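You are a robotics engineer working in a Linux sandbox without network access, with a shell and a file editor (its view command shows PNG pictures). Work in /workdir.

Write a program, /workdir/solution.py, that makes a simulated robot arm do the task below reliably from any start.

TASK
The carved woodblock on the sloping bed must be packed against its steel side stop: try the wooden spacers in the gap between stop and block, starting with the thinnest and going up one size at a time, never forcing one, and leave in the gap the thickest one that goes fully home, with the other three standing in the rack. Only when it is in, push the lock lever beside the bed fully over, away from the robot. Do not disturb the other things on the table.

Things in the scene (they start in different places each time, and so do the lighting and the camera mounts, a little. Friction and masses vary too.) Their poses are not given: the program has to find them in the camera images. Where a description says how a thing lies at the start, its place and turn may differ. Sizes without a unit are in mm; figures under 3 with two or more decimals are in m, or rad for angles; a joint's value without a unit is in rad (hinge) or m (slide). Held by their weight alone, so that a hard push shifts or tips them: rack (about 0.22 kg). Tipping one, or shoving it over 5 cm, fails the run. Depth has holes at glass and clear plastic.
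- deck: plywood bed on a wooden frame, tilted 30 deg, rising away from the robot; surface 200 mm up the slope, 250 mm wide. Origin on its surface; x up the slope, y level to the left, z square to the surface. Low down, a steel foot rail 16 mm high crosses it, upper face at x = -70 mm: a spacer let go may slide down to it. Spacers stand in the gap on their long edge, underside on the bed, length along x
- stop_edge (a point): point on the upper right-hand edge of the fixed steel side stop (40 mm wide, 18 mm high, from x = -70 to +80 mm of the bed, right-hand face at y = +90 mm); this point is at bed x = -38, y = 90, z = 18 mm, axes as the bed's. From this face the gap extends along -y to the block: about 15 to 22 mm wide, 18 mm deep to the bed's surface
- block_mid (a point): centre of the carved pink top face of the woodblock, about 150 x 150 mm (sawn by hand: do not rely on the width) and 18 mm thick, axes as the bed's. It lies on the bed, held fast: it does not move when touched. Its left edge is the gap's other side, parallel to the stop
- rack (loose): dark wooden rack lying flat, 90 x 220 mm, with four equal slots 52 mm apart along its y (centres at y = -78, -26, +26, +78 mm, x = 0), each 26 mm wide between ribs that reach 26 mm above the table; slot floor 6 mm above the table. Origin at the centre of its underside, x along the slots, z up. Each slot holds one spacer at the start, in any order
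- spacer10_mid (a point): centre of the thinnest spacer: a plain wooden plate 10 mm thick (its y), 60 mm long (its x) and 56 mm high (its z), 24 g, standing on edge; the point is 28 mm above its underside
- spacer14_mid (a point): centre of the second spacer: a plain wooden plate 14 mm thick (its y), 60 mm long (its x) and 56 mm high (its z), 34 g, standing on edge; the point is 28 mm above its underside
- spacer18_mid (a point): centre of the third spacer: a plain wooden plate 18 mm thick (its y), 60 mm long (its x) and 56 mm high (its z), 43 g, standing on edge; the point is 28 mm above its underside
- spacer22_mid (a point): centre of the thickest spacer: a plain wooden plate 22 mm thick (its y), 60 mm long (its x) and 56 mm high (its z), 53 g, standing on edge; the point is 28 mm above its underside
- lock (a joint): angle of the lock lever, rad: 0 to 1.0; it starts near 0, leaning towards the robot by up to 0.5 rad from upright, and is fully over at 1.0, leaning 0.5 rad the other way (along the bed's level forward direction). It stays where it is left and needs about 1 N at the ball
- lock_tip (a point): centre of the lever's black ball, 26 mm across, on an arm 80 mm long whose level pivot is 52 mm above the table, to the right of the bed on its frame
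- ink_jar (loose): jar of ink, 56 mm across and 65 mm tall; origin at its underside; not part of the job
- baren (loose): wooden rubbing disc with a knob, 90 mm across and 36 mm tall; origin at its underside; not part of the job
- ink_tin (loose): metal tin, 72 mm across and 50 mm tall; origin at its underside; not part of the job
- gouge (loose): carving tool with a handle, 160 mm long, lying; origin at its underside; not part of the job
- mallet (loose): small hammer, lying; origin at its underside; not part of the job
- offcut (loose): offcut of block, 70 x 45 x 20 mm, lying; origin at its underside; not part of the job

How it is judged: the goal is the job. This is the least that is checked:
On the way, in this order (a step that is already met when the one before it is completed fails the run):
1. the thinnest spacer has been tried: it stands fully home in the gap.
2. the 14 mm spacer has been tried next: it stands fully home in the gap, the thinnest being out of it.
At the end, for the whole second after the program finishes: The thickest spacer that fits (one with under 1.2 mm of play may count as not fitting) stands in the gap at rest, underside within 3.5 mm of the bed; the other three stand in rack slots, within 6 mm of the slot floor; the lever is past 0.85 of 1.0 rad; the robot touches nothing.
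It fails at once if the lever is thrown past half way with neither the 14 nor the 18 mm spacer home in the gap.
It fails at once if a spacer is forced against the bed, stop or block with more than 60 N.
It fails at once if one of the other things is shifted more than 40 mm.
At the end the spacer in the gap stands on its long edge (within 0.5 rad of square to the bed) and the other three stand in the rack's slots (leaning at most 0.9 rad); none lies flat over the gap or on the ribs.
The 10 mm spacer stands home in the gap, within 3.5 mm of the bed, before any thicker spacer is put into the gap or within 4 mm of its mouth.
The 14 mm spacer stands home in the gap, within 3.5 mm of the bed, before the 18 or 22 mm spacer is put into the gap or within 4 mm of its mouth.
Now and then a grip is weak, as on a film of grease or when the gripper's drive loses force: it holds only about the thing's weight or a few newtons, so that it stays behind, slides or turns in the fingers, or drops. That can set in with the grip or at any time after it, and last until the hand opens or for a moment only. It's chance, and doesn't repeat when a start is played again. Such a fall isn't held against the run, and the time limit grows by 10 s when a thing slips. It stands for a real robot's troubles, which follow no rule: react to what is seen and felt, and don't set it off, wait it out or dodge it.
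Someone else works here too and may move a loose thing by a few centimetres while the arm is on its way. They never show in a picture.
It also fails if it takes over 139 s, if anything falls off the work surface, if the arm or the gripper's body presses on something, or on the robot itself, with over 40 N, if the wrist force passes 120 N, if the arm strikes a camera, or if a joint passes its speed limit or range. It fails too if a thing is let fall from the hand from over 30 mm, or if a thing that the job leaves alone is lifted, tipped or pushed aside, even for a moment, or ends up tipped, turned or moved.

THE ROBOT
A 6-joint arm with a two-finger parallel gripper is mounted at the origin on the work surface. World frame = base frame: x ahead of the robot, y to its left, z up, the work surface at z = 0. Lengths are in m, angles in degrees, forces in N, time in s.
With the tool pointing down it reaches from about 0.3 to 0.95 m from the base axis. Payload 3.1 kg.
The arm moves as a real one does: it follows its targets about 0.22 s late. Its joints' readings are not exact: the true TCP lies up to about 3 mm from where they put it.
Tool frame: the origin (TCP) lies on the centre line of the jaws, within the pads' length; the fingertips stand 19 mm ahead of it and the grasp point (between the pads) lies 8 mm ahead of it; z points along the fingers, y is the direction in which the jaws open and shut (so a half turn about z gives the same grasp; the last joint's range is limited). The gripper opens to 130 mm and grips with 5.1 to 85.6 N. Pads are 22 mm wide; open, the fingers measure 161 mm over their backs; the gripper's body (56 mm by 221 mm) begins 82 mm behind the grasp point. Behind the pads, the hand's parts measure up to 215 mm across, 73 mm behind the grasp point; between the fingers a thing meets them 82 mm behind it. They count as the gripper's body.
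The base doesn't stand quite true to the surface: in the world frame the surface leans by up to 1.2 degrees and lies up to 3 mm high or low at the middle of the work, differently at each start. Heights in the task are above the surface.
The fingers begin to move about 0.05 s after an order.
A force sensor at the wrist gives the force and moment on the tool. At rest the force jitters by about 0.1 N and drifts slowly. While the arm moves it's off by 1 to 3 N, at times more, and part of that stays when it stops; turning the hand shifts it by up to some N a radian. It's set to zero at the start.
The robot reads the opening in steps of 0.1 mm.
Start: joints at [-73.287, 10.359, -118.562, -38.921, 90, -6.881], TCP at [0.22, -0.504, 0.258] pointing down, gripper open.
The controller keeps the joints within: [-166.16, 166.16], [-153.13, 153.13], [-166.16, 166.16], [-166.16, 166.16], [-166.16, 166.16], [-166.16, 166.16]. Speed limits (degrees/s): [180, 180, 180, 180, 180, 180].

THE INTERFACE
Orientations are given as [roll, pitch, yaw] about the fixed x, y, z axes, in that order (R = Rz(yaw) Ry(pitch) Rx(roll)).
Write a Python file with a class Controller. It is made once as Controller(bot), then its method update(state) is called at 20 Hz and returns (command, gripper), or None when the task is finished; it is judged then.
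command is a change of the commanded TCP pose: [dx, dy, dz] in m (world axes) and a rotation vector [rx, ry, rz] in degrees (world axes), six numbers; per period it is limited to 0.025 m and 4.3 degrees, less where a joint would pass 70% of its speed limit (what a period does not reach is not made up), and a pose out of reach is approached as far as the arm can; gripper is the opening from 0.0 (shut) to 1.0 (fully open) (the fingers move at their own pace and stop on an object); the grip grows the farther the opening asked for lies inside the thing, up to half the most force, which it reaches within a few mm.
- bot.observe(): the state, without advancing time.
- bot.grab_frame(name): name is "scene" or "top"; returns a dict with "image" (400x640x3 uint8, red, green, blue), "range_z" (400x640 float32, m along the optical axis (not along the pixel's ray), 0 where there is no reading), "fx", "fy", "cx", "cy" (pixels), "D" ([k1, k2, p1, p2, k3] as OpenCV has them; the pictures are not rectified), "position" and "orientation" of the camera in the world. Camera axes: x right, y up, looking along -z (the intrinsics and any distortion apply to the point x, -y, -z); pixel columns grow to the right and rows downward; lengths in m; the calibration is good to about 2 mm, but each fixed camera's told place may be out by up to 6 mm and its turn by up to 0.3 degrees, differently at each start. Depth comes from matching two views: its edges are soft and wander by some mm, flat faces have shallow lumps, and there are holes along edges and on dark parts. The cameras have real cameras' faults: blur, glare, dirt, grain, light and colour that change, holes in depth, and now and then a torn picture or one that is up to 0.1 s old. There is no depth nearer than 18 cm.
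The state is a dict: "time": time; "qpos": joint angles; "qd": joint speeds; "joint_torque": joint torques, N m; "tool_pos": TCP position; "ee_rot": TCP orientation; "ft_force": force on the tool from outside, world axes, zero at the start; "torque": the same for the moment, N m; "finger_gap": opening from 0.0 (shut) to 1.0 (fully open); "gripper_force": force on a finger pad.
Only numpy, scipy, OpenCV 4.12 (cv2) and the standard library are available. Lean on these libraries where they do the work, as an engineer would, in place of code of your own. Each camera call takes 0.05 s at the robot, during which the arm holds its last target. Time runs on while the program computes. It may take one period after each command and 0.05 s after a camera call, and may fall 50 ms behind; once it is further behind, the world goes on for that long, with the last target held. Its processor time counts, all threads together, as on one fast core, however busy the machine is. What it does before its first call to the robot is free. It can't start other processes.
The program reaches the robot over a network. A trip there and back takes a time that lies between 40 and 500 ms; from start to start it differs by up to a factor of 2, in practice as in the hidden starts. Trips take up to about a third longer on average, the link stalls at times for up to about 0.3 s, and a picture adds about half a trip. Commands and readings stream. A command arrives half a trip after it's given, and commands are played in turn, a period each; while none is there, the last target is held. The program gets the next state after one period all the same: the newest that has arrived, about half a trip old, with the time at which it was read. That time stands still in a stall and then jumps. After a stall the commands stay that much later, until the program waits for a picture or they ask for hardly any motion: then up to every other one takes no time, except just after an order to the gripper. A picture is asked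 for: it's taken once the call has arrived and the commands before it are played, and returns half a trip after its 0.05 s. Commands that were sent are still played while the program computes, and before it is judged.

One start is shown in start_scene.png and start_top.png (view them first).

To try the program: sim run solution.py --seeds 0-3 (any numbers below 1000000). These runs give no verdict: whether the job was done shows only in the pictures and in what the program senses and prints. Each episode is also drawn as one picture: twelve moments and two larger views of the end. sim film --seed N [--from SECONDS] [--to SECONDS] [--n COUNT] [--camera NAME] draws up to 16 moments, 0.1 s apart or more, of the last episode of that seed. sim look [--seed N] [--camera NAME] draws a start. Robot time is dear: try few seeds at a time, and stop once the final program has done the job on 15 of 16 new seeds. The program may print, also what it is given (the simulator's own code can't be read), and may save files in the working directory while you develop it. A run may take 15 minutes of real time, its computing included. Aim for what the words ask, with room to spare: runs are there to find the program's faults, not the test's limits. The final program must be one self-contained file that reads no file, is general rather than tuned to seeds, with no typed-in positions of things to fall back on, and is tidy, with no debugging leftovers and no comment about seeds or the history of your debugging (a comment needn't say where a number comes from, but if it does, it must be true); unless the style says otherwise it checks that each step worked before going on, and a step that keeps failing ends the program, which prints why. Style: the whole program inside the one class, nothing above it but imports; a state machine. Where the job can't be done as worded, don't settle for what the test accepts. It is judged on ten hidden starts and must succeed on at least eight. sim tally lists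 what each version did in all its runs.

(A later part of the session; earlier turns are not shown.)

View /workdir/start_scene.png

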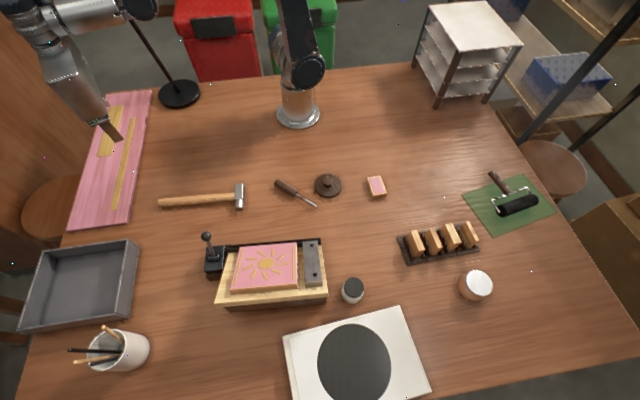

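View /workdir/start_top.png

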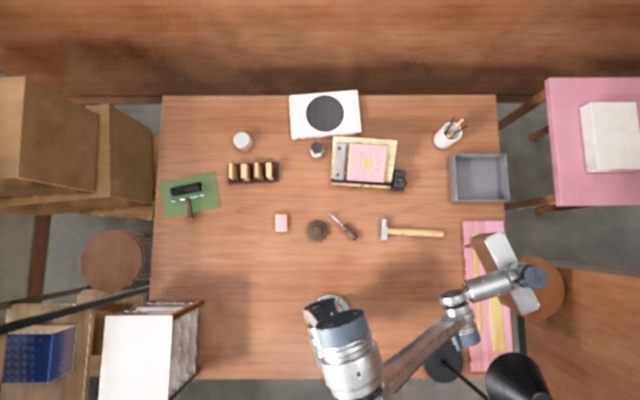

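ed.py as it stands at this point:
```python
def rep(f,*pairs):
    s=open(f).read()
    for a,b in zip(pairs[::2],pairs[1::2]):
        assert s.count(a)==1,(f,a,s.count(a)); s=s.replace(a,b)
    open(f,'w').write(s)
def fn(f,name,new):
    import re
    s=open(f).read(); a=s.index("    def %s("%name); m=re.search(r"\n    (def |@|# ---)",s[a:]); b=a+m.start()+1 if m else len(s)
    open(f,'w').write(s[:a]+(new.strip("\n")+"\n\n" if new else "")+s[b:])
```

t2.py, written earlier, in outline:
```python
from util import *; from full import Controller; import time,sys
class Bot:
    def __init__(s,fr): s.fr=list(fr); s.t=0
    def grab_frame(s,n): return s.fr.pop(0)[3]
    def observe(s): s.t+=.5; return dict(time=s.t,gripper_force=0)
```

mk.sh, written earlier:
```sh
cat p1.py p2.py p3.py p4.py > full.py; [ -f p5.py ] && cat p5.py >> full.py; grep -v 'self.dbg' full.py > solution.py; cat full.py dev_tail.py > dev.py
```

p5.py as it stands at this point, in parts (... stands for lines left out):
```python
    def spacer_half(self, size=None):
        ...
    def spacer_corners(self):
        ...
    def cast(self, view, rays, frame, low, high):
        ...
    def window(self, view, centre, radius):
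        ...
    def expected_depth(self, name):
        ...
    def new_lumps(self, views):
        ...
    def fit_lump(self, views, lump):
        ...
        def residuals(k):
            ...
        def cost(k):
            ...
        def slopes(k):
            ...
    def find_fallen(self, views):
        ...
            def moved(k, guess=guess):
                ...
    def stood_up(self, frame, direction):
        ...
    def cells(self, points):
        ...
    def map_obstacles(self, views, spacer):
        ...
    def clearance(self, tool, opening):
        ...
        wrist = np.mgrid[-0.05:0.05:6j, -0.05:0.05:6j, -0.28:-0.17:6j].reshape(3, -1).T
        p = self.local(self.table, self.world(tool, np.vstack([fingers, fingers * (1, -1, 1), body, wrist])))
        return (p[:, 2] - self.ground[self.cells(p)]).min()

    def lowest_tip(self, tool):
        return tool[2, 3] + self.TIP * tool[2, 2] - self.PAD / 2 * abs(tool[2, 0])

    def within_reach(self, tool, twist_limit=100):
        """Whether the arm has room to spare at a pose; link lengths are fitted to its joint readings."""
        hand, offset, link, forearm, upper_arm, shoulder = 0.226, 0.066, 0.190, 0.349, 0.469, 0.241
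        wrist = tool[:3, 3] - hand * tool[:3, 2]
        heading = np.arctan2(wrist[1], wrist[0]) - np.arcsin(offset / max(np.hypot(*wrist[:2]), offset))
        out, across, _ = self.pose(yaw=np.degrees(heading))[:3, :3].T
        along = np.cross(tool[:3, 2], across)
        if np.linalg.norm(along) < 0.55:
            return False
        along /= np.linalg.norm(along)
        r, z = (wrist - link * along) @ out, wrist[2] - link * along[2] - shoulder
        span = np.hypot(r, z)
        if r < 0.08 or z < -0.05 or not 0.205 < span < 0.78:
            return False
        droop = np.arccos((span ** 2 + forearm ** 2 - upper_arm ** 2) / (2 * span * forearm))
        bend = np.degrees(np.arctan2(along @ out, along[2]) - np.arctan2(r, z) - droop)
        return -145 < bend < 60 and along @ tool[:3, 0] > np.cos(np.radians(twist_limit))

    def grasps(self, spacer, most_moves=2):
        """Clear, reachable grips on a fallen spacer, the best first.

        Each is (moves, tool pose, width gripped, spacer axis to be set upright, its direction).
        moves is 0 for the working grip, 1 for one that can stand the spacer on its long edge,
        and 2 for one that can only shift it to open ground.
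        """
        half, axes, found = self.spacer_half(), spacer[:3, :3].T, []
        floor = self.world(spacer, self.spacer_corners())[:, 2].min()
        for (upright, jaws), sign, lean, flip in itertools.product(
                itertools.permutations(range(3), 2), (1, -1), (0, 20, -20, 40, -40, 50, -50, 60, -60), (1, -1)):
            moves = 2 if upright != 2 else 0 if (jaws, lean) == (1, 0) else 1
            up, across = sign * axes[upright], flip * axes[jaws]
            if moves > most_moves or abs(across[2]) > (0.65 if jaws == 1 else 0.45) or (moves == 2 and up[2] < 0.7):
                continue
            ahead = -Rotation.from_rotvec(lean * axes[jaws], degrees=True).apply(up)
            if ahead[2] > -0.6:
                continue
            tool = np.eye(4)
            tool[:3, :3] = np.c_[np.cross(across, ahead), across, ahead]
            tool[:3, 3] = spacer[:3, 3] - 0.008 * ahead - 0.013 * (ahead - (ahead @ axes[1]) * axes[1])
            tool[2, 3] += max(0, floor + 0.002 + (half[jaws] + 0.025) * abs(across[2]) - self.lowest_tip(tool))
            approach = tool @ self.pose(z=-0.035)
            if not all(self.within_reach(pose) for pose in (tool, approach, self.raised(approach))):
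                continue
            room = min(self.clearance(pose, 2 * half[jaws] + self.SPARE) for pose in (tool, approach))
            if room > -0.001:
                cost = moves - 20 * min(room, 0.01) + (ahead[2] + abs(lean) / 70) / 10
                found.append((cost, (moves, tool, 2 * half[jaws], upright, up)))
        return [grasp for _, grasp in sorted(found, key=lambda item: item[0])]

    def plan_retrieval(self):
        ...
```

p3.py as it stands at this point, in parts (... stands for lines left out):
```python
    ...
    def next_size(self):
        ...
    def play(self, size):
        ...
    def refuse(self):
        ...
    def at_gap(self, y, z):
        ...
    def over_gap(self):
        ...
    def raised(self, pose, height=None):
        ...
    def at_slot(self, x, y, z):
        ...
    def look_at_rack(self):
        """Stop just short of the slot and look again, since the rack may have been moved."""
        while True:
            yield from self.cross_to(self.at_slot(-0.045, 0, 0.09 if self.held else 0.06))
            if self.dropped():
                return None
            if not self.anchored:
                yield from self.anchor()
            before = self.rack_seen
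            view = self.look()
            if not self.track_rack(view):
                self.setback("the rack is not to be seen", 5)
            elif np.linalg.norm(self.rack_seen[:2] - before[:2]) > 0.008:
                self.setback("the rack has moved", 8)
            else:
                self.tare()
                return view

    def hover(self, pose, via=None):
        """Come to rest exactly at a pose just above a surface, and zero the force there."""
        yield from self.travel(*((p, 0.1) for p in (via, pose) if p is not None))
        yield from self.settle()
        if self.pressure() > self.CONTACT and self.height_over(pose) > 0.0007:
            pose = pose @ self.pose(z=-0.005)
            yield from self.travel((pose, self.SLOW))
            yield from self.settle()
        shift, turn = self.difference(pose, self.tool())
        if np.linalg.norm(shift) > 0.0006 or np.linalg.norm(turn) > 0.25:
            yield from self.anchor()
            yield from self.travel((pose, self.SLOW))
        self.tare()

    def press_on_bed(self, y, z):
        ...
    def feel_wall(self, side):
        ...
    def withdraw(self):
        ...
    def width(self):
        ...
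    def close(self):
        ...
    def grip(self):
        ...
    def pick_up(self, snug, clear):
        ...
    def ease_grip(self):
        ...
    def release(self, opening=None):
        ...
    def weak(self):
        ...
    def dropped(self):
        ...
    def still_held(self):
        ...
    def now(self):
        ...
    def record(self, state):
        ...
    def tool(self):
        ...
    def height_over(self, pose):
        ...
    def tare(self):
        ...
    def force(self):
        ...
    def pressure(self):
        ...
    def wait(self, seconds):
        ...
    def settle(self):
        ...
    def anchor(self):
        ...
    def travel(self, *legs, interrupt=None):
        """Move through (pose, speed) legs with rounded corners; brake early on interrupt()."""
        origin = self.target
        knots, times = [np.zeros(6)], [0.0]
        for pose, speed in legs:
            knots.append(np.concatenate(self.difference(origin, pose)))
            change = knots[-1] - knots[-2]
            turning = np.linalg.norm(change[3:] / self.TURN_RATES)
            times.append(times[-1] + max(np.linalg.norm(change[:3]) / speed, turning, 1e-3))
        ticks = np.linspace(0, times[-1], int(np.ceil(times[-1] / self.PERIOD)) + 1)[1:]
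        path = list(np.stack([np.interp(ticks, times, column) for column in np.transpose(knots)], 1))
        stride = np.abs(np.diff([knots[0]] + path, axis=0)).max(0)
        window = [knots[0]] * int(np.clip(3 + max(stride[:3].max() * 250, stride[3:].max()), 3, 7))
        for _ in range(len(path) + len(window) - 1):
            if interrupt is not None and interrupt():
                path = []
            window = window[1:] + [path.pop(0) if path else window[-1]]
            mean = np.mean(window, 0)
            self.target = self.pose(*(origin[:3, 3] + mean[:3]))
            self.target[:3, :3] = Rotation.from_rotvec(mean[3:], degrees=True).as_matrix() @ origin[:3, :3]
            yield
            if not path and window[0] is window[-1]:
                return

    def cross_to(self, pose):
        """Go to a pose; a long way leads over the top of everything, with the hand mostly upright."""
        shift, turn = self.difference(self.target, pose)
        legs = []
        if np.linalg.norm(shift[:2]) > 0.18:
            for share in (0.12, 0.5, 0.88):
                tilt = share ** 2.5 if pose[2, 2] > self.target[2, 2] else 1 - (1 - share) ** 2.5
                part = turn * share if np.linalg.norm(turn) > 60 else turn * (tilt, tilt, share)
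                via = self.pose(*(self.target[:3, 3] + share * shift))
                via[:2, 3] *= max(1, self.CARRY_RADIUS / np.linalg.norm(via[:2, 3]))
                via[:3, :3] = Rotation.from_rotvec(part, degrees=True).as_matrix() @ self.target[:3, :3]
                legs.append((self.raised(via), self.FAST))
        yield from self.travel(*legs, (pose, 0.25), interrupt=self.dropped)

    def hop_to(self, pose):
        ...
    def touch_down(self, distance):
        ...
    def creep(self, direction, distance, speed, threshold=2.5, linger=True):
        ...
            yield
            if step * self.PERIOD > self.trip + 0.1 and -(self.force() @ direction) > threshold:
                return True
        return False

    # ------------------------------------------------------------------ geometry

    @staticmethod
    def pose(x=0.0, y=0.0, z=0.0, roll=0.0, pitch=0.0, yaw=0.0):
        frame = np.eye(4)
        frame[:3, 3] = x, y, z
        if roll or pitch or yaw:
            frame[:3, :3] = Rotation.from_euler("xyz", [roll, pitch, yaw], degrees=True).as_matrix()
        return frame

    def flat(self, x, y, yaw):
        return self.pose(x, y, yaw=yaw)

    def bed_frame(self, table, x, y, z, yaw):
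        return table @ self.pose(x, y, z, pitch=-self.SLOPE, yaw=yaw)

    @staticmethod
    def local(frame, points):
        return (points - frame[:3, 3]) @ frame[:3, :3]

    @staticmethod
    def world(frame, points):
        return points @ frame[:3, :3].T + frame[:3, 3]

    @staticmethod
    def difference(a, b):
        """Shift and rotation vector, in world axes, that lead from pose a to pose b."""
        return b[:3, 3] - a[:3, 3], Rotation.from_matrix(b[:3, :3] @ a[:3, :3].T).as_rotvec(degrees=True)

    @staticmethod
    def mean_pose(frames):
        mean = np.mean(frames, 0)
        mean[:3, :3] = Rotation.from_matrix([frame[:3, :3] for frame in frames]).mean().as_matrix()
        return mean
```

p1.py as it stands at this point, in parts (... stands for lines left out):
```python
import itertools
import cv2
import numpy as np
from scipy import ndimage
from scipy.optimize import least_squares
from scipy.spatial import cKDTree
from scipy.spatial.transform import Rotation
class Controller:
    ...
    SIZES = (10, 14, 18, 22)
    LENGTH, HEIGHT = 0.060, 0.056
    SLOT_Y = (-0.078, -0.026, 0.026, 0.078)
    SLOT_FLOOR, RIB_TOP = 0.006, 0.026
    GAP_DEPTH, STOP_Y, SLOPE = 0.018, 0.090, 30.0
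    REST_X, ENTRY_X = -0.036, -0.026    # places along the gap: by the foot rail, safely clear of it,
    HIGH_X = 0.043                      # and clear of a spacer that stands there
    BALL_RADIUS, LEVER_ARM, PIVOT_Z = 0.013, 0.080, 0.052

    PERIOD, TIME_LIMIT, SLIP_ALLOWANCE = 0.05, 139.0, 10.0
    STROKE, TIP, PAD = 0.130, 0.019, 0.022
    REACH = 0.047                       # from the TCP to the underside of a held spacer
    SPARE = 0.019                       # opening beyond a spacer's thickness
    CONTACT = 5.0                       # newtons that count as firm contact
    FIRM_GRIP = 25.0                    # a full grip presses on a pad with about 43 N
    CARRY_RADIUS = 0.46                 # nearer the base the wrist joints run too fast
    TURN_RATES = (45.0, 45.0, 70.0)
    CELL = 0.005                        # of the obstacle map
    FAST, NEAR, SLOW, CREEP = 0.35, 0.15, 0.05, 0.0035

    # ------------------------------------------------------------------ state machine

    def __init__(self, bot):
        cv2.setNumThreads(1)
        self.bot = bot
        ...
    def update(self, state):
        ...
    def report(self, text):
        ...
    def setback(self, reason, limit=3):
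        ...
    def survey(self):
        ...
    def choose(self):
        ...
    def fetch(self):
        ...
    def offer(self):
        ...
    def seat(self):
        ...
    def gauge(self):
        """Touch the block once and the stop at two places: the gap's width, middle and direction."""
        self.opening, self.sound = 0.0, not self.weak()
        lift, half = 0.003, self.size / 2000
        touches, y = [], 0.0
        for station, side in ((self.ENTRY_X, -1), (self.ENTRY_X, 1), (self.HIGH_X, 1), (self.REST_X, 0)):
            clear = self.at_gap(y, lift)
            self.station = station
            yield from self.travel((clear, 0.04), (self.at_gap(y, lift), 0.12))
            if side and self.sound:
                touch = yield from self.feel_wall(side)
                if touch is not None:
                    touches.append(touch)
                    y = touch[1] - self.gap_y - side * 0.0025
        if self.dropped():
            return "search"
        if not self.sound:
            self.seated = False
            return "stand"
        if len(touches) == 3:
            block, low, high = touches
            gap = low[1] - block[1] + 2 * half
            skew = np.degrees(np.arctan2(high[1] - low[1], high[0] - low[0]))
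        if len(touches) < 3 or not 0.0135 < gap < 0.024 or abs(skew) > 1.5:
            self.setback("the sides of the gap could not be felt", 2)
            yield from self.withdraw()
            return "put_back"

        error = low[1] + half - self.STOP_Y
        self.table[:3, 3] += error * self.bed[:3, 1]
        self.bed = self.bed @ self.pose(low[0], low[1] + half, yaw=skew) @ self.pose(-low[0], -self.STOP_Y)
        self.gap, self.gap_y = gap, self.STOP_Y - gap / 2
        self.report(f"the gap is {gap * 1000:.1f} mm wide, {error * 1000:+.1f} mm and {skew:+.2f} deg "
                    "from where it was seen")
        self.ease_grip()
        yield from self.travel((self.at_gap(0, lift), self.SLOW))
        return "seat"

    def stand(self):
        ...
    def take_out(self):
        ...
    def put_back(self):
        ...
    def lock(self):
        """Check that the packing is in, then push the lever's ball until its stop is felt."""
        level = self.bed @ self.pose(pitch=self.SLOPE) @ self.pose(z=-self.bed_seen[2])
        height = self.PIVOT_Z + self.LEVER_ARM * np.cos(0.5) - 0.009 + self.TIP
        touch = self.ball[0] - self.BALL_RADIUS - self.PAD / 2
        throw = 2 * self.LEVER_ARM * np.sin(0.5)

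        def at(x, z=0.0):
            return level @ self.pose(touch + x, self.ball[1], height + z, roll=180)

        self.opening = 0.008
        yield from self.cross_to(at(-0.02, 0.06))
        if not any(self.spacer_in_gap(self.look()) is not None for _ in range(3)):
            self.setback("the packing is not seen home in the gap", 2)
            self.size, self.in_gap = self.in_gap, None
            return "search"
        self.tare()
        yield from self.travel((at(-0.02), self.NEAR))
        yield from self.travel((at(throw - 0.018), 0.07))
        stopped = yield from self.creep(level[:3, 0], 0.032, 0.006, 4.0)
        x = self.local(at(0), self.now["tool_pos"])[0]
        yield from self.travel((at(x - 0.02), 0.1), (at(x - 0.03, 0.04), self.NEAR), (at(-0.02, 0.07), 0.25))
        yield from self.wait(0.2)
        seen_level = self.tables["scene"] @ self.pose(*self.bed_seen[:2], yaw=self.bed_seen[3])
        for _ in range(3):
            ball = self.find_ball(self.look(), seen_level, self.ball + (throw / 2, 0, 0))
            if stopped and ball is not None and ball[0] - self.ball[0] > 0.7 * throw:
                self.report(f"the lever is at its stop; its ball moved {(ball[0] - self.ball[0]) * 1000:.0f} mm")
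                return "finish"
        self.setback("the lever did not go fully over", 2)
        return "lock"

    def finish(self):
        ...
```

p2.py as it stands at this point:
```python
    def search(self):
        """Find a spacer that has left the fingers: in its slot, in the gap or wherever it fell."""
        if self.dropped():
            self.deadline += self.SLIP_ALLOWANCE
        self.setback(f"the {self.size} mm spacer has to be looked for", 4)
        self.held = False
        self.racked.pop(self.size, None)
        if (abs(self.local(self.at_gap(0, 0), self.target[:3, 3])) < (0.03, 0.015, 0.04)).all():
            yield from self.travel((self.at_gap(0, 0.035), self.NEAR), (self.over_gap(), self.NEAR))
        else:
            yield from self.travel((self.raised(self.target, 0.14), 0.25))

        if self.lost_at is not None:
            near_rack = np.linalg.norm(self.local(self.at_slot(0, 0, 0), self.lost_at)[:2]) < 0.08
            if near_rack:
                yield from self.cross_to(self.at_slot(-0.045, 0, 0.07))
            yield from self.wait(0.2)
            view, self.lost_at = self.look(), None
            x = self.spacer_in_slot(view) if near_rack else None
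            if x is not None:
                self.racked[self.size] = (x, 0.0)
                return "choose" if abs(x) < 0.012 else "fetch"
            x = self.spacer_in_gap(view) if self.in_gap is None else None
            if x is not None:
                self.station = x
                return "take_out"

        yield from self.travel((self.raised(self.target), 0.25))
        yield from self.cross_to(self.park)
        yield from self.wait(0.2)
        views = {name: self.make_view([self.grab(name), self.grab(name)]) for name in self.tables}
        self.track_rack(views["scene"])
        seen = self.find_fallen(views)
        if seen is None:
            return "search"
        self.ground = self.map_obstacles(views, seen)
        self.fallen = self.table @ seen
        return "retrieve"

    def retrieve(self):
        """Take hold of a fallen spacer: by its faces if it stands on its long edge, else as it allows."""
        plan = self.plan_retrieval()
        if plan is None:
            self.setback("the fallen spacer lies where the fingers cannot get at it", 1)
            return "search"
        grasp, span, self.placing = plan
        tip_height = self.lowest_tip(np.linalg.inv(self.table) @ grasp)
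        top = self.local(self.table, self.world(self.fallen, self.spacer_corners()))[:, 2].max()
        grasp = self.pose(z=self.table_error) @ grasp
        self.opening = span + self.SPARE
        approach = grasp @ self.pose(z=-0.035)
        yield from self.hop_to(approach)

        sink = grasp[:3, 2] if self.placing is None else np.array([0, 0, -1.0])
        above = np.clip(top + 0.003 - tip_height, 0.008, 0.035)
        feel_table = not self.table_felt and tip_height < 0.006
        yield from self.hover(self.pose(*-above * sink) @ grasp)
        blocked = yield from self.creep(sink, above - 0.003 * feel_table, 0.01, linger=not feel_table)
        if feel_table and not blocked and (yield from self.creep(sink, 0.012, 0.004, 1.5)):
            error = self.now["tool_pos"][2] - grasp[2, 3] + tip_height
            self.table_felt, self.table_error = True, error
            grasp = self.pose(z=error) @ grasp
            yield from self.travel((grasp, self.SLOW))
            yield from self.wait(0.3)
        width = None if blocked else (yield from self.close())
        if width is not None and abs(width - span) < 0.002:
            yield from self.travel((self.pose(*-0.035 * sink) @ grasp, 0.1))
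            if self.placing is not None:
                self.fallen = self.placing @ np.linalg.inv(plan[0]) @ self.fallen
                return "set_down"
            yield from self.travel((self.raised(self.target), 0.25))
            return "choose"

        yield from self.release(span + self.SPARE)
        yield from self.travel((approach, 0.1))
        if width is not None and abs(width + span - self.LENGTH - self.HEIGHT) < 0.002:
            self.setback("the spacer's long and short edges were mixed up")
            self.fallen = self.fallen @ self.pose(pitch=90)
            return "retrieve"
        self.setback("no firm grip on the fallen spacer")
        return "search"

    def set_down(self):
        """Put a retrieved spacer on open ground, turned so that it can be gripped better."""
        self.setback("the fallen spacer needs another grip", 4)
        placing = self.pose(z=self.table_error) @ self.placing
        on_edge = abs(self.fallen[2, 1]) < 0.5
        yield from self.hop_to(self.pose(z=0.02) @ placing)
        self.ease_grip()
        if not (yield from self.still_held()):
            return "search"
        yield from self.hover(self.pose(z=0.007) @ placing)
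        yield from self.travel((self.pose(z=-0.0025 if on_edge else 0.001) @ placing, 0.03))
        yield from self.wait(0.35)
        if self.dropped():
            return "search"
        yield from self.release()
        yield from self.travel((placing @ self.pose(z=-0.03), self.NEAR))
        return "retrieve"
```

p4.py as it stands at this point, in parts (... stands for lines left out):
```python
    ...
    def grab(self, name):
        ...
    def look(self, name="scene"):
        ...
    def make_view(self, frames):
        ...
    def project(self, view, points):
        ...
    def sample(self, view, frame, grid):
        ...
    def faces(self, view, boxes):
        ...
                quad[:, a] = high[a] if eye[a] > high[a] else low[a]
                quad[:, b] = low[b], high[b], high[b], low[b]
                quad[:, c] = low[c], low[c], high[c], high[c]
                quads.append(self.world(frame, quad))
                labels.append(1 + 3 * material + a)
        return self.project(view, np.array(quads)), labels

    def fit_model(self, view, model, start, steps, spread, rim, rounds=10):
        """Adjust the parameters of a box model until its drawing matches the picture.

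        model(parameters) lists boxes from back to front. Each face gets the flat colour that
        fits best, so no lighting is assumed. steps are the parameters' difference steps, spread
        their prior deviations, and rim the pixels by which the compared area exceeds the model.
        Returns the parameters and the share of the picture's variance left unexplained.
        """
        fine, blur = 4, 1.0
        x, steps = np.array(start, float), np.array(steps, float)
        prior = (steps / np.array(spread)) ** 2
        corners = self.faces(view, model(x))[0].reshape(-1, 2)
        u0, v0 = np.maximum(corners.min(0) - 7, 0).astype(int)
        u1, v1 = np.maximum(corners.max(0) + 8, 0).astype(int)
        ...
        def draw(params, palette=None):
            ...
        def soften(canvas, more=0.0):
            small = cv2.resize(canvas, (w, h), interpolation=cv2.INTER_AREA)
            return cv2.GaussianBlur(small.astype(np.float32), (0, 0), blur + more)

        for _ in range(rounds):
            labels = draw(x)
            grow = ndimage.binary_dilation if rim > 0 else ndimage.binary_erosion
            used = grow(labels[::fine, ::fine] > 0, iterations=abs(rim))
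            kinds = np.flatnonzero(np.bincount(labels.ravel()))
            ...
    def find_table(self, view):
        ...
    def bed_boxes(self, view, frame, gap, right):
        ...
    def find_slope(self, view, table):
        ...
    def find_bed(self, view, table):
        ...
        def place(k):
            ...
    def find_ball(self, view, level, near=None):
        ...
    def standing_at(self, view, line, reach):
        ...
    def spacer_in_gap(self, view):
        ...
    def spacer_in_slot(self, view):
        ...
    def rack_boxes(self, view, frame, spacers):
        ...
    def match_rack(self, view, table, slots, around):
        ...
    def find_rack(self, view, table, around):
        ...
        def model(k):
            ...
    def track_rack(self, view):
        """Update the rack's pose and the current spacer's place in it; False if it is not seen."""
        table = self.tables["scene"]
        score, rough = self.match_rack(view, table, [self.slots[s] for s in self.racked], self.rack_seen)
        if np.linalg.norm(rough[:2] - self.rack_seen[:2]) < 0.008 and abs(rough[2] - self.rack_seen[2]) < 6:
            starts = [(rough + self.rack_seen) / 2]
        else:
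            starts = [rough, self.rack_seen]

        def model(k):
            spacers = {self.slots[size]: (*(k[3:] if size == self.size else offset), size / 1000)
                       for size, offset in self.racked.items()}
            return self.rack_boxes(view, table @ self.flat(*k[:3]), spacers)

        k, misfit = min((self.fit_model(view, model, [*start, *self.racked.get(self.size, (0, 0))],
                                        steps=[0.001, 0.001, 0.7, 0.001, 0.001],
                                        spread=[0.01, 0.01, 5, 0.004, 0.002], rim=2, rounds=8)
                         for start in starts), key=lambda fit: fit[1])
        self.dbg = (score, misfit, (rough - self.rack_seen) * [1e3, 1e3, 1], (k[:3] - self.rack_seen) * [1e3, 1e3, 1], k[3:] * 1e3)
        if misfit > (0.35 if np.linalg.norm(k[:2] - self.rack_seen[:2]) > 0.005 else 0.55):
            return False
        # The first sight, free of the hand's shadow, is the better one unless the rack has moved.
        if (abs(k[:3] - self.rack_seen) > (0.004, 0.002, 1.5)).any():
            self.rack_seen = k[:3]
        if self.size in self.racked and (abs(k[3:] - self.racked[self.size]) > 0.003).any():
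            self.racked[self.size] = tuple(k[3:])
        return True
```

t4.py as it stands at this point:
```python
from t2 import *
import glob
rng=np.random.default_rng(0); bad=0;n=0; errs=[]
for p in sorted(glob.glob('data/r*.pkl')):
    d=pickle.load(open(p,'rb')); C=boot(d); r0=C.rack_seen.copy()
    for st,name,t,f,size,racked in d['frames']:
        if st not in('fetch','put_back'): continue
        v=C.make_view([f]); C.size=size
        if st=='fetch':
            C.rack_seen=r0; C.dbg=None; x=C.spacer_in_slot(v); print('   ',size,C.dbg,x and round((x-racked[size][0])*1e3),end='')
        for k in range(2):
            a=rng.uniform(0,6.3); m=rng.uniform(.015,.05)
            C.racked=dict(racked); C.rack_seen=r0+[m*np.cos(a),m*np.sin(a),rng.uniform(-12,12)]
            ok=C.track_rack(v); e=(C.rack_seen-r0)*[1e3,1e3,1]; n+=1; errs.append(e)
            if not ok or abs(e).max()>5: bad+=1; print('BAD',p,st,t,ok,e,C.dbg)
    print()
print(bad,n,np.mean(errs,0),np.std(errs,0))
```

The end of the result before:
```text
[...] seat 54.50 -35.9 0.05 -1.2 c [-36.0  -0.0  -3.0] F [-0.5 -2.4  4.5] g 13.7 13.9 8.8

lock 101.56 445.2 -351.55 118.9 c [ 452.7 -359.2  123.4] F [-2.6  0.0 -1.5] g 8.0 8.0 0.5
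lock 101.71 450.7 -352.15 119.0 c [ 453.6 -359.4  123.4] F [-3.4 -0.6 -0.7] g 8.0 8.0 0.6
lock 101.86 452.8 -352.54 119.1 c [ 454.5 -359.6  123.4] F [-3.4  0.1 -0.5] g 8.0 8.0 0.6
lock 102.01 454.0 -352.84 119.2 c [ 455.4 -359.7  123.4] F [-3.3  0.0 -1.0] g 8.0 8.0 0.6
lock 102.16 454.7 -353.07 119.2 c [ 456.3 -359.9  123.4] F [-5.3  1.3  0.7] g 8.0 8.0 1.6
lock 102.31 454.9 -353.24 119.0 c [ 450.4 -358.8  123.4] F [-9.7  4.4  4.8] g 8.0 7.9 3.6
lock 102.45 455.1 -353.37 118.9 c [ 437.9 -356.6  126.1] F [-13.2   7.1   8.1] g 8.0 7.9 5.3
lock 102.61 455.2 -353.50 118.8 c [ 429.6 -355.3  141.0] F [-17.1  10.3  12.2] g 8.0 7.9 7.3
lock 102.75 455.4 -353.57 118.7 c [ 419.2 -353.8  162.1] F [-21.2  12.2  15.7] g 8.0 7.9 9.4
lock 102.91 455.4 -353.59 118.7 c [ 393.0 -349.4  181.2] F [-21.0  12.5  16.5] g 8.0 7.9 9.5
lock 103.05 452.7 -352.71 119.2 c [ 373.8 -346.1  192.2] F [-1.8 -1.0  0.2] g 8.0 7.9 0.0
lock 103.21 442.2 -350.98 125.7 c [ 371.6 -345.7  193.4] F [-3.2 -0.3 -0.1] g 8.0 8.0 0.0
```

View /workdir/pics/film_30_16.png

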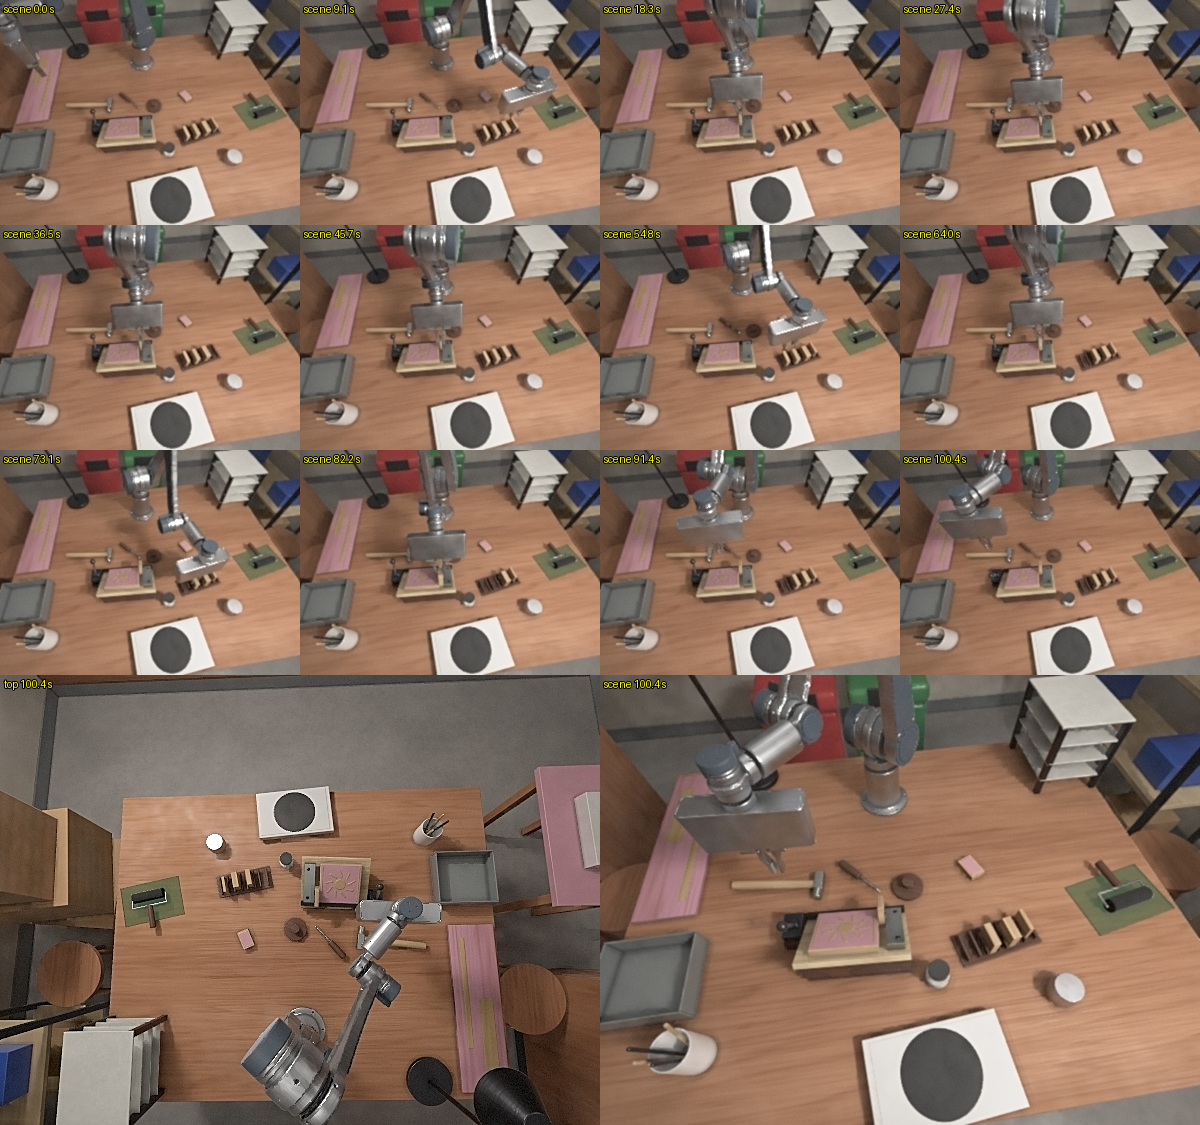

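```bash
cd /workdir; python3 - <<'E'
from ed import *
fn('p5.py','within_reach','''
    def within_reach(self, tool, twist_limit=100):
        """Whether every joint has room to spare at a pose, with the forearm well above the table."""
        joints, (out, height) = self.arm_at(tool)
        low, high = (-100, -60, -155, -145, 33, -twist_limit), (100, 100, -35, 60, 147, twist_limit)
        return out > 0.08 and height > 0.19 and (joints > low).all() and (joints < high).all()
''')
rep('p3.py',"    def flat(self",'''    @staticmethod
    def arm_at(tool):
        """Joint angles at a tool pose, and the reach and height of the forearm's end.

        The link lengths are fitted to the arm's own joint and TCP readings.
        """
        hand, offset, link, forearm, upper_arm, shoulder = 0.2256, 0.0659, 0.1900, 0.3492, 0.4694, 0.2408
        pointing = tool[:3, 2]
        wrist = tool[:3, 3] - hand * pointing
        heading = np.arctan2(wrist[1], wrist[0]) - np.arcsin(offset / max(np.hypot(*wrist[:2]), offset))
        out = np.array([np.cos(heading), np.sin(heading), 0])
        across = np.array([-out[1], out[0], 0])
        along = np.cross(pointing, across)
        along /= np.linalg.norm(along)
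        r, z = (wrist - link * along) @ out, wrist[2] - link * along[2] - shoulder
        elbow = np.arccos(np.clip((r * r + z * z - upper_arm ** 2 - forearm ** 2) / (2 * upper_arm * forearm), -1, 1))
        lean = np.arctan2(r, z) - np.arctan2(forearm * np.sin(elbow), upper_arm + forearm * np.cos(elbow))
        joints = (heading, lean, -elbow, np.pi / 2 - np.arctan2(along[2], along @ out) - lean - elbow,
                  np.arccos(-pointing @ across), np.arctan2(-along @ tool[:3, 1], along @ tool[:3, 0]))
        return np.degrees(joints), (r, z + shoulder)

    def displaced(self, pose, change):
        """The pose after a shift and a rotation vector, both in world axes."""
        moved = self.pose(*(pose[:3, 3] + change[:3]))
        moved[:3, :3] = Rotation.from_rotvec(change[3:], degrees=True).as_matrix() @ pose[:3, :3]
        return moved

    def flat(self''',
"""            knots.append(np.concatenate(self.difference(origin, pose)))
            change = knots[-1] - knots[-2]
            turning = np.linalg.norm(change[3:] / self.TURN_RATES)
            times.append(times[-1] + max(np.linalg.norm(change[:3]) / speed, turning, 1e-3))
""","""            change = (np.concatenate(self.difference(origin, pose)) - knots[-1]) / 4
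            for _ in range(4):
                knots.append(knots[-1] + change)
                before, joints = joints, self.arm_at(self.displaced(origin, knots[-1]))[0]
                times.append(times[-1] + max(np.linalg.norm(change[:3]) / speed,
                                             np.linalg.norm(change[3:]) / self.TURN_RATE,
                                             abs(joints - before).max() / self.JOINT_RATE, 1e-4))
""","knots, times = [np.zeros(6)], [0.0]","knots, times, joints = [np.zeros(6)], [0.0], self.arm_at(origin)[0]",
"""            mean = np.mean(window, 0)
            self.target = self.pose(*(origin[:3, 3] + mean[:3]))
            self.target[:3, :3] = Rotation.from_rotvec(mean[3:], degrees=True).as_matrix() @ origin[:3, :3]
""","""            self.target = self.displaced(origin, np.mean(window, 0))
""",
"via = self.pose(*(self.target[:3, 3] + share * shift))","via = self.displaced(self.target, np.r_[share * shift, part])",
"""                via[:3, :3] = Rotation.from_rotvec(part, degrees=True).as_matrix() @ self.target[:3, :3]
""","")
rep('p1.py',"    TURN_RATES = (45.0, 45.0, 70.0)\n","    TURN_RATE, JOINT_RATE = 70.0, 100.0 # faster commands would be cut short\n".replace("100.0 #","100.0     #"),
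"nearer the base the wrist joints run too fast","nearer the base the elbow folds too far","0.35, 0.15, 0.05, 0.0035","0.40, 0.15, 0.05, 0.0035",
"""        self.tare()
        yield from self.travel((at(-0.02), self.NEAR))
""","""        yield from self.hover(at(-0.02))
""","0.032, 0.006, 4.0","0.032, 0.0055, 3.5",
"""(self.REST_X, 0)):
""","""(self.REST_X, 0)):
            if side and not self.sound:
                continue
""","""            if side and self.sound:
                touch = yield from self.feel_wall(side)
                if touch is not None:
                    touches.append(touch)
                    y = touch[1] - self.gap_y - side * 0.0025
""","""            touch = (yield from self.feel_wall(side)) if side else None
            if touch is not None:
                touches.append(touch)
                y = touch[1] - self.gap_y - side * 0.0025
""")
rep('p2.py',"self.deadline += self.SLIP_ALLOWANCE","self.deadline = self.TIME_LIMIT + self.SLIP_ALLOWANCE",
"""        self.ground = self.map""","""        in_slot = self.local(self.flat(*self.rack_seen), seen[:3, 3]) - (0, self.SLOT_Y[self.slots[self.size]], 0.03)
        done_with = self.size != (self.next_size() or self.best)
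        if done_with and (abs(in_slot) < (0.015, 0.013, 0.008)).all() and abs(seen[2, 2]) > 0.75:
            self.racked[self.size] = tuple(in_slot[:2])
            return "choose"
        self.ground = self.map""")
rep('p4.py',"rim, rounds=10):","rim, rounds=10, hidden=None):","            kinds = np.flat","            if hidden is not None and (used & ~hidden[v0:v1, u0:u1]).sum() > 200:\n                used &= ~hidden[v0:v1, u0:u1]\n            kinds = np.flat",
"        Returns the parameters and the share","        hidden masks pixels to ignore. Returns the parameters and the share".replace("Returns the parameters and the share","Returns the parameters and the share"),
"of the picture's variance left unexplained.","of the picture's\n        variance left unexplained.",
"rim=2, rounds=8)","rim=2, rounds=8, hidden=hand)","        k, misfit = min((self.fit","        hand = ndimage.binary_dilation(view[\"points\"][..., 2] > 0.09, iterations=3)\n        k, misfit = min((self.fit")
E
sh mk.sh; python3 - <<'E'
from t2 import *
for t in ('8345','8740'):
  d=pickle.load(open(f'data/r{t}.pkl','rb'))
  print(np.abs([Controller.arm_at(Controller.pose(*l[1]['tool_pos'],*l[1]['ee_rot']))[0]-l[1]['qpos'] for l in d['log'][::7]]).max(0))
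import glob
for p in sorted(glob.glob('data/r*.pkl')):
  d=pickle.load(open(p,'rb')); q=np.array([l[1]['qpos'] for l in d['log']]); print(d['bed_seen'],d['rack_seen'],d['ball']*1e3,q[:,2:4].min(0))
C=Controller(None); C.gap_y=.081
for x,y,yaw in ((.48,-.18,13),(.48,-.18,-13),(.5,-.2,0)):
  C.bed=C.bed_frame(np.eye(4),x,y,.085,yaw); print(C.arm_at(C.over_gap())[0],C.arm_at(C.at_gap(0,.035))[0],C.arm_at(C.at_gap(0,0))[0])
E
OPENBLAS_NUM_THREADS=1 python3 t4.py | grep -o 'BAD.*\|^[0-9].*'; sim run dev.py --seeds 19-22
```

```text
[0.   0.01 0.01 0.01 0.   0.  ]
[0.   0.01 0.01 0.01 0.   0.  ]
[ 0.54 -0.24  0.09 -6.31] [0.51 0.17 9.58] [ -87.85 -144.25  121.44] [-156.09 -140.58]
[  0.51  -0.28   0.09 -10.45] [ 0.53  0.17 -7.8 ] [ -79.74 -144.29  122.85] [-156.41 -144.76]
[ 0.56 -0.17  0.09 -7.36] [ 0.49  0.31 -8.3 ] [ -73.72 -144.44  124.55] [-152.4  -138.78]
[  0.51  -0.22   0.09 -10.6 ] [ 0.6   0.24 -2.51] [ -75.51 -147.36  126.33] [-158.19 -149.02]
[ 0.53 -0.2   0.09 -9.73] [0.43 0.17 3.39] [ -89.92 -146.06  120.73] [-156.88 -148.31]
[  0.56  -0.27   0.09 -11.15] [0.49 0.19 7.07] [ -79.19 -144.05  125.57] [-150.29 -129.87]
[ 0.6  -0.25  0.09  2.03] [ 0.45  0.24 -7.2 ] [ -83.11 -146.78  121.89] [-150.29 -128.03]
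[ 0.59 -0.23  0.09 -4.62] [  0.58   0.14 -10.08] [ -85.92 -142.98  119.41] [-148.41 -129.38]
[ 0.6  -0.31  0.09 -2.78] [0.51 0.29 4.55] [ -81.4  -144.9   124.54] [-141.09 -120.24]
[ 0.63 -0.12  0.09 -2.74] [ 0.61  0.24 -2.48] [ -81.62 -145.82  123.47] [-144.89 -126.17]
[ 0.62 -0.27  0.09 -8.  ] [0.54 0.14 9.88] [ -73.55 -147.34  126.69] [-143.45 -113.35]
[ 0.5  -0.25  0.09 10.55] [ 0.41  0.32 -1.22] [ -73.34 -146.09  124.98] [-162.85 -135.19]
[ 0.54 -0.26  0.09 -9.3 ] [  0.4    0.32 -10.22] [ -75.44 -145.15  126.04] [-152.28  -86.31]
[ 0.53 -0.14  0.09  6.47] [ 0.54  0.22 12.82] [ -73.28 -142.45  128.12] [-161.48 -136.43]
[ 0.55 -0.21  0.09 -9.31] [ 0.48  0.3  -6.65] [ -86.95 -145.43  119.82] [-154.83 -137.91]
[ 0.54 -0.14  0.09 -3.49] [ 0.57  0.23 10.25] [ -84.39 -145.48  120.39] [-158.56 -149.32]
[ 0.59 -0.1   0.09  6.54] [ 0.49  0.23 -2.38] [ -84.92 -144.64  122.42] [-153.43 -129.02]
[ -38.56   37.44 -168.64 -135.82  113.06  -47.5 ] [ -38.93   55.95 -171.98 -157.53  113.18  -47.87] [ -36.47   63.19 -168.56 -162.32  112.34  -45.37]
[ -22.27   45.9  -165.69 -151.26   94.62   -8.05] [ -22.35   59.06 -166.89 -165.62   94.66   -8.11] [ -21.86   62.96 -162.42 -165.09   94.42   -7.69]
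[ -31.75   40.   -163.57 -139.72  105.26  -28.19] [ -31.98   52.45 -165.04 -153.58  105.36  -28.4 ] [ -30.44   58.27 -161.28 -156.01  104.68  -26.98]
BAD data/r8626.pkl put_back 87.9 True [-6.    1.02  0.34] (0.3927442729473114, 0.08549564077474577, array([ 28.,   8., -20.]), array([ 12.9 ,  11.65, -11.08]), array([0., 0.]))
BAD data/r8726.pkl put_back 88.0333 False [44.12 -3.9   6.68] (0.2706306278705597, 0.3663644543936866, array([-28.,   0., -20.]), array([-33.41,   2.66, -13.62]), array([0., 0.]))
BAD data/r8726.pkl put_back 88.0333 True [ 6.48 -0.73 -5.01] (0.26436281204223633, 0.2950333028357539, array([-16.,  20., -10.]), array([-22.24,  22.77,  -1.56]), array([0., 0.]))
3 150 [ 0.04 -0.23 -0.06] [3.88 0.81 0.85]
seed 19: ran (100.97 s, 2.28 s of it while the program computed)
  peaks (forces smoothed over 0.04 s; joint_speed as a share of its limit): {'wrist_N': 19.69, 'joint_speed': 0.54}
  printed:
       2.5 s  spacers from right to left: [10, 22, 18, 14]
      29.4 s  the gap is 20.1 mm wide, -4.2 mm and +0.14 deg from where it was seen
      31.4 s  the 10 mm spacer goes home
      51.1 s  the 14 mm spacer goes home
      70.7 s  the 18 mm spacer goes home
      81.8 s  the 22 mm spacer does not go in
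          [gap] (108, 55, -69, -11) -0.036
      98.9 s  the lever is at its stop; its ball moved 70 mm
      99.3 s  done: the block is packed with the 18 mm spacer and locked
          [0.8674 trip 0.32 (0N) survey@0.0 (0N) fetch@3.5 (3N) offer@11.6 (4N) seat@18.3 (4N) gauge@20.8 (13N) seat@29.6 (9N) stand@30.6 (10N) take_out@31.5 (1N) put_back@32.9 (13N) fetch@39.6 (4N) offer@44.9 (3N) seat@49.0 (17N) stand@50.3 (18N) take_out@51.3 (2N) put_back@52.6 (6N) fetch@59.5 (3N) offer@64.5 (4N) seat@68.5 (18N) stand@69.9 (18N) fetch@71.3 (5N) offer@77.4 (16N) put_back@81.8 (7N) lock@88.5 (21N) finish@98.3 (1N) None@99.3 ]
seed 20: ran (102.11 s, 2.19 s of it while the program computed)
  peaks (forces smoothed over 0.04 s; joint_speed as a share of its limit): {'wrist_N': 17.76, 'joint_speed': 0.54}
  printed:
       1.9 s  spacers from right to left: [22, 18, 10, 14]
          [rack 7.3] 0.53 0.06 [0. 0. 0.] [ 0.03 -0.26 -0.02] [-5.24  1.61]
      27.4 s  the gap is 18.9 mm wide, +4.5 mm and +0.06 deg from where it was seen
      30.8 s  the 10 mm spacer goes home
          [rack 39.6] 0.55 0.08 [0. 0. 0.] [-0.13 -0.08 -0.05] [-5.75  0.24]
      54.0 s  the 14 mm spacer goes home
      74.5 s  the 18 mm spacer goes home
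      84.5 s  the 22 mm spacer does not go in
          [gap] (91, 56, -68, -13) -0.036
     100.2 s  the lever is at its stop; its ball moved 74 mm
     100.6 s  done: the block is packed with the 18 mm spacer and locked
          [0.8501 trip 0.23 (0N) survey@0.0 (0N) fetch@3.1 (8N) offer@11.1 (8N) seat@18.1 (8N) gauge@20.9 (15N) seat@27.5 (8N) stand@30.1 (14N) take_out@30.9 (7N) put_back@32.2 (19N) fetch@38.7 (8N) offer@43.4 (9N) seat@50.4 (8N) stand@53.3 (14N) take_out@54.1 (7N) put_back@55.4 (11N) fetch@61.9 (8N) offer@66.8 (9N) seat@72.5 (15N) stand@73.8 (15N) fetch@75.1 (10N) offer@80.3 (20N) put_back@84.5 (11N) lock@90.5 (17N) finish@99.8 (6N) None@100.6 ]
seed 21: stopped at 139.01 s: out of time (139.01 s, 3.0 s of it while the program computed)
  peaks (forces smoothed over 0.04 s; joint_speed as a share of its limit): {'wrist_N': 14.48, 'joint_speed': 0.55}
  printed:
       3.0 s  spacers from right to left: [22, 18, 10, 14]
          [rack 9.2] 0.28 0.2 [0. 0. 0.] [ 2.03  0.19 -0.15] [-1.64 -0.28]
      31.1 s  the gap is 18.1 mm wide, -2.9 mm and +0.30 deg from where it was seen
      33.1 s  the 10 mm spacer goes home
          [rack 37.4] 0.31 0.2 [0. 0. 0.] [ 2.32  0.33 -0.38] [0. 0.]
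          [rack 43.4] 0.17 0.18 [4. 0. 0.] [ 2.59 -0.31  0.02] [-8.29  1.63]
      54.9 s  the 14 mm spacer goes home
          [rack 58.1] 0.23 0.24 [0. 0. 0.] [ 2.77 -1.42 -0.62] [-6.68  1.37]
      70.5 s  the 18 mm spacer goes home
          [rack 74.4] 0.2 0.24 [ -16. -104.  -20.] [ 2.96 -0.96 -0.52] [0. 0.]
          [rack 86.6] 0.07 0.26 [ -80. -148.   20.] [ 5.31 -1.52  0.05] [0. 0.]
          [rack 93.7] 0.26 0.17 [-4.  0.  0.] [-3.69  0.44 -0.44] [-4.42 -0.88]
     103.8 s  the 22 mm spacer does not go in
          [rack 106.3] 0.38 0.16 [-16.   0. -10.] [-3.85  0.71 -0.06] [0. 0.]
          [rack 112.4] 0.25 0.13 [-8.  0. -5.] [-5.    0.7  -1.26] [-23.78  -0.43]
     117.8 s  the grip weakened: setting the spacer down again
     131.5 s  the 18 mm spacer goes home
          [gap] (95, 57, -72, -13) -0.036
seed 22: ran (80.64 s, 2.17 s of it while the program computed)
  peaks (forces smoothed over 0.04 s; joint_speed as a share of its limit): {'wrist_N': 18.87, 'joint_speed': 0.51}
  printed:
       2.4 s  spacers from right to left: [10, 22, 18, 14]
          [rack 8.2] 0.47 0.09 [-4. -4.  0.] [0.41 0.   0.07] [-7.57  0.02]
      27.7 s  the gap is 15.9 mm wide, +0.2 mm and +0.35 deg from where it was seen
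      29.6 s  the 10 mm spacer goes home
          [rack 39.2] 0.43 0.15 [-4. -4.  0.] [ 0.45  0.12 -0.46] [-7.19 -1.53]
      49.6 s  the 14 mm spacer goes home
          [rack 52.6] 0.37 0.16 [-8. -4.  0.] [ 0.37 -0.33 -0.2 ] [-6.77  1.19]
      61.4 s  the 18 mm spacer does not go in
          [rack 63.7] 0.27 0.25 [ 12.  -4. -15.] [ 0.49 -0.24 -0.53] [0. 0.]
          [gap] (87, 55, -72, -10) -0.036
      78.6 s  the lever is at its stop; its ball moved 66 mm
      79.0 s  done: the block is packed with the 14 mm spacer and locked
          [0.8660 trip 0.30 (0N) survey@0.0 (0N) fetch@3.6 (6N) offer@12.4 (4N) seat@18.7 (3N) gauge@21.3 (18N) seat@27.9 (13N) stand@28.8 (15N) take_out@29.7 (3N) put_back@31.1 (6N) fetch@37.9 (6N) offer@43.1 (5N) seat@47.5 (15N) stand@48.8 (16N) fetch@50.2 (5N) offer@56.6 (13N) put_back@61.4 (6N) lock@68.4 (16N) finish@78.0 (2N) None@79.0 ]
seed 19 drawn, picture: /workdir/pics/film_34_19.png
seed 20 drawn, picture: /workdir/pics/film_34_20.png
seed 21 drawn, picture: /workdir/pics/film_34_21.png
seed 22 drawn, picture: /workdir/pics/film_34_22.png
4 run
```

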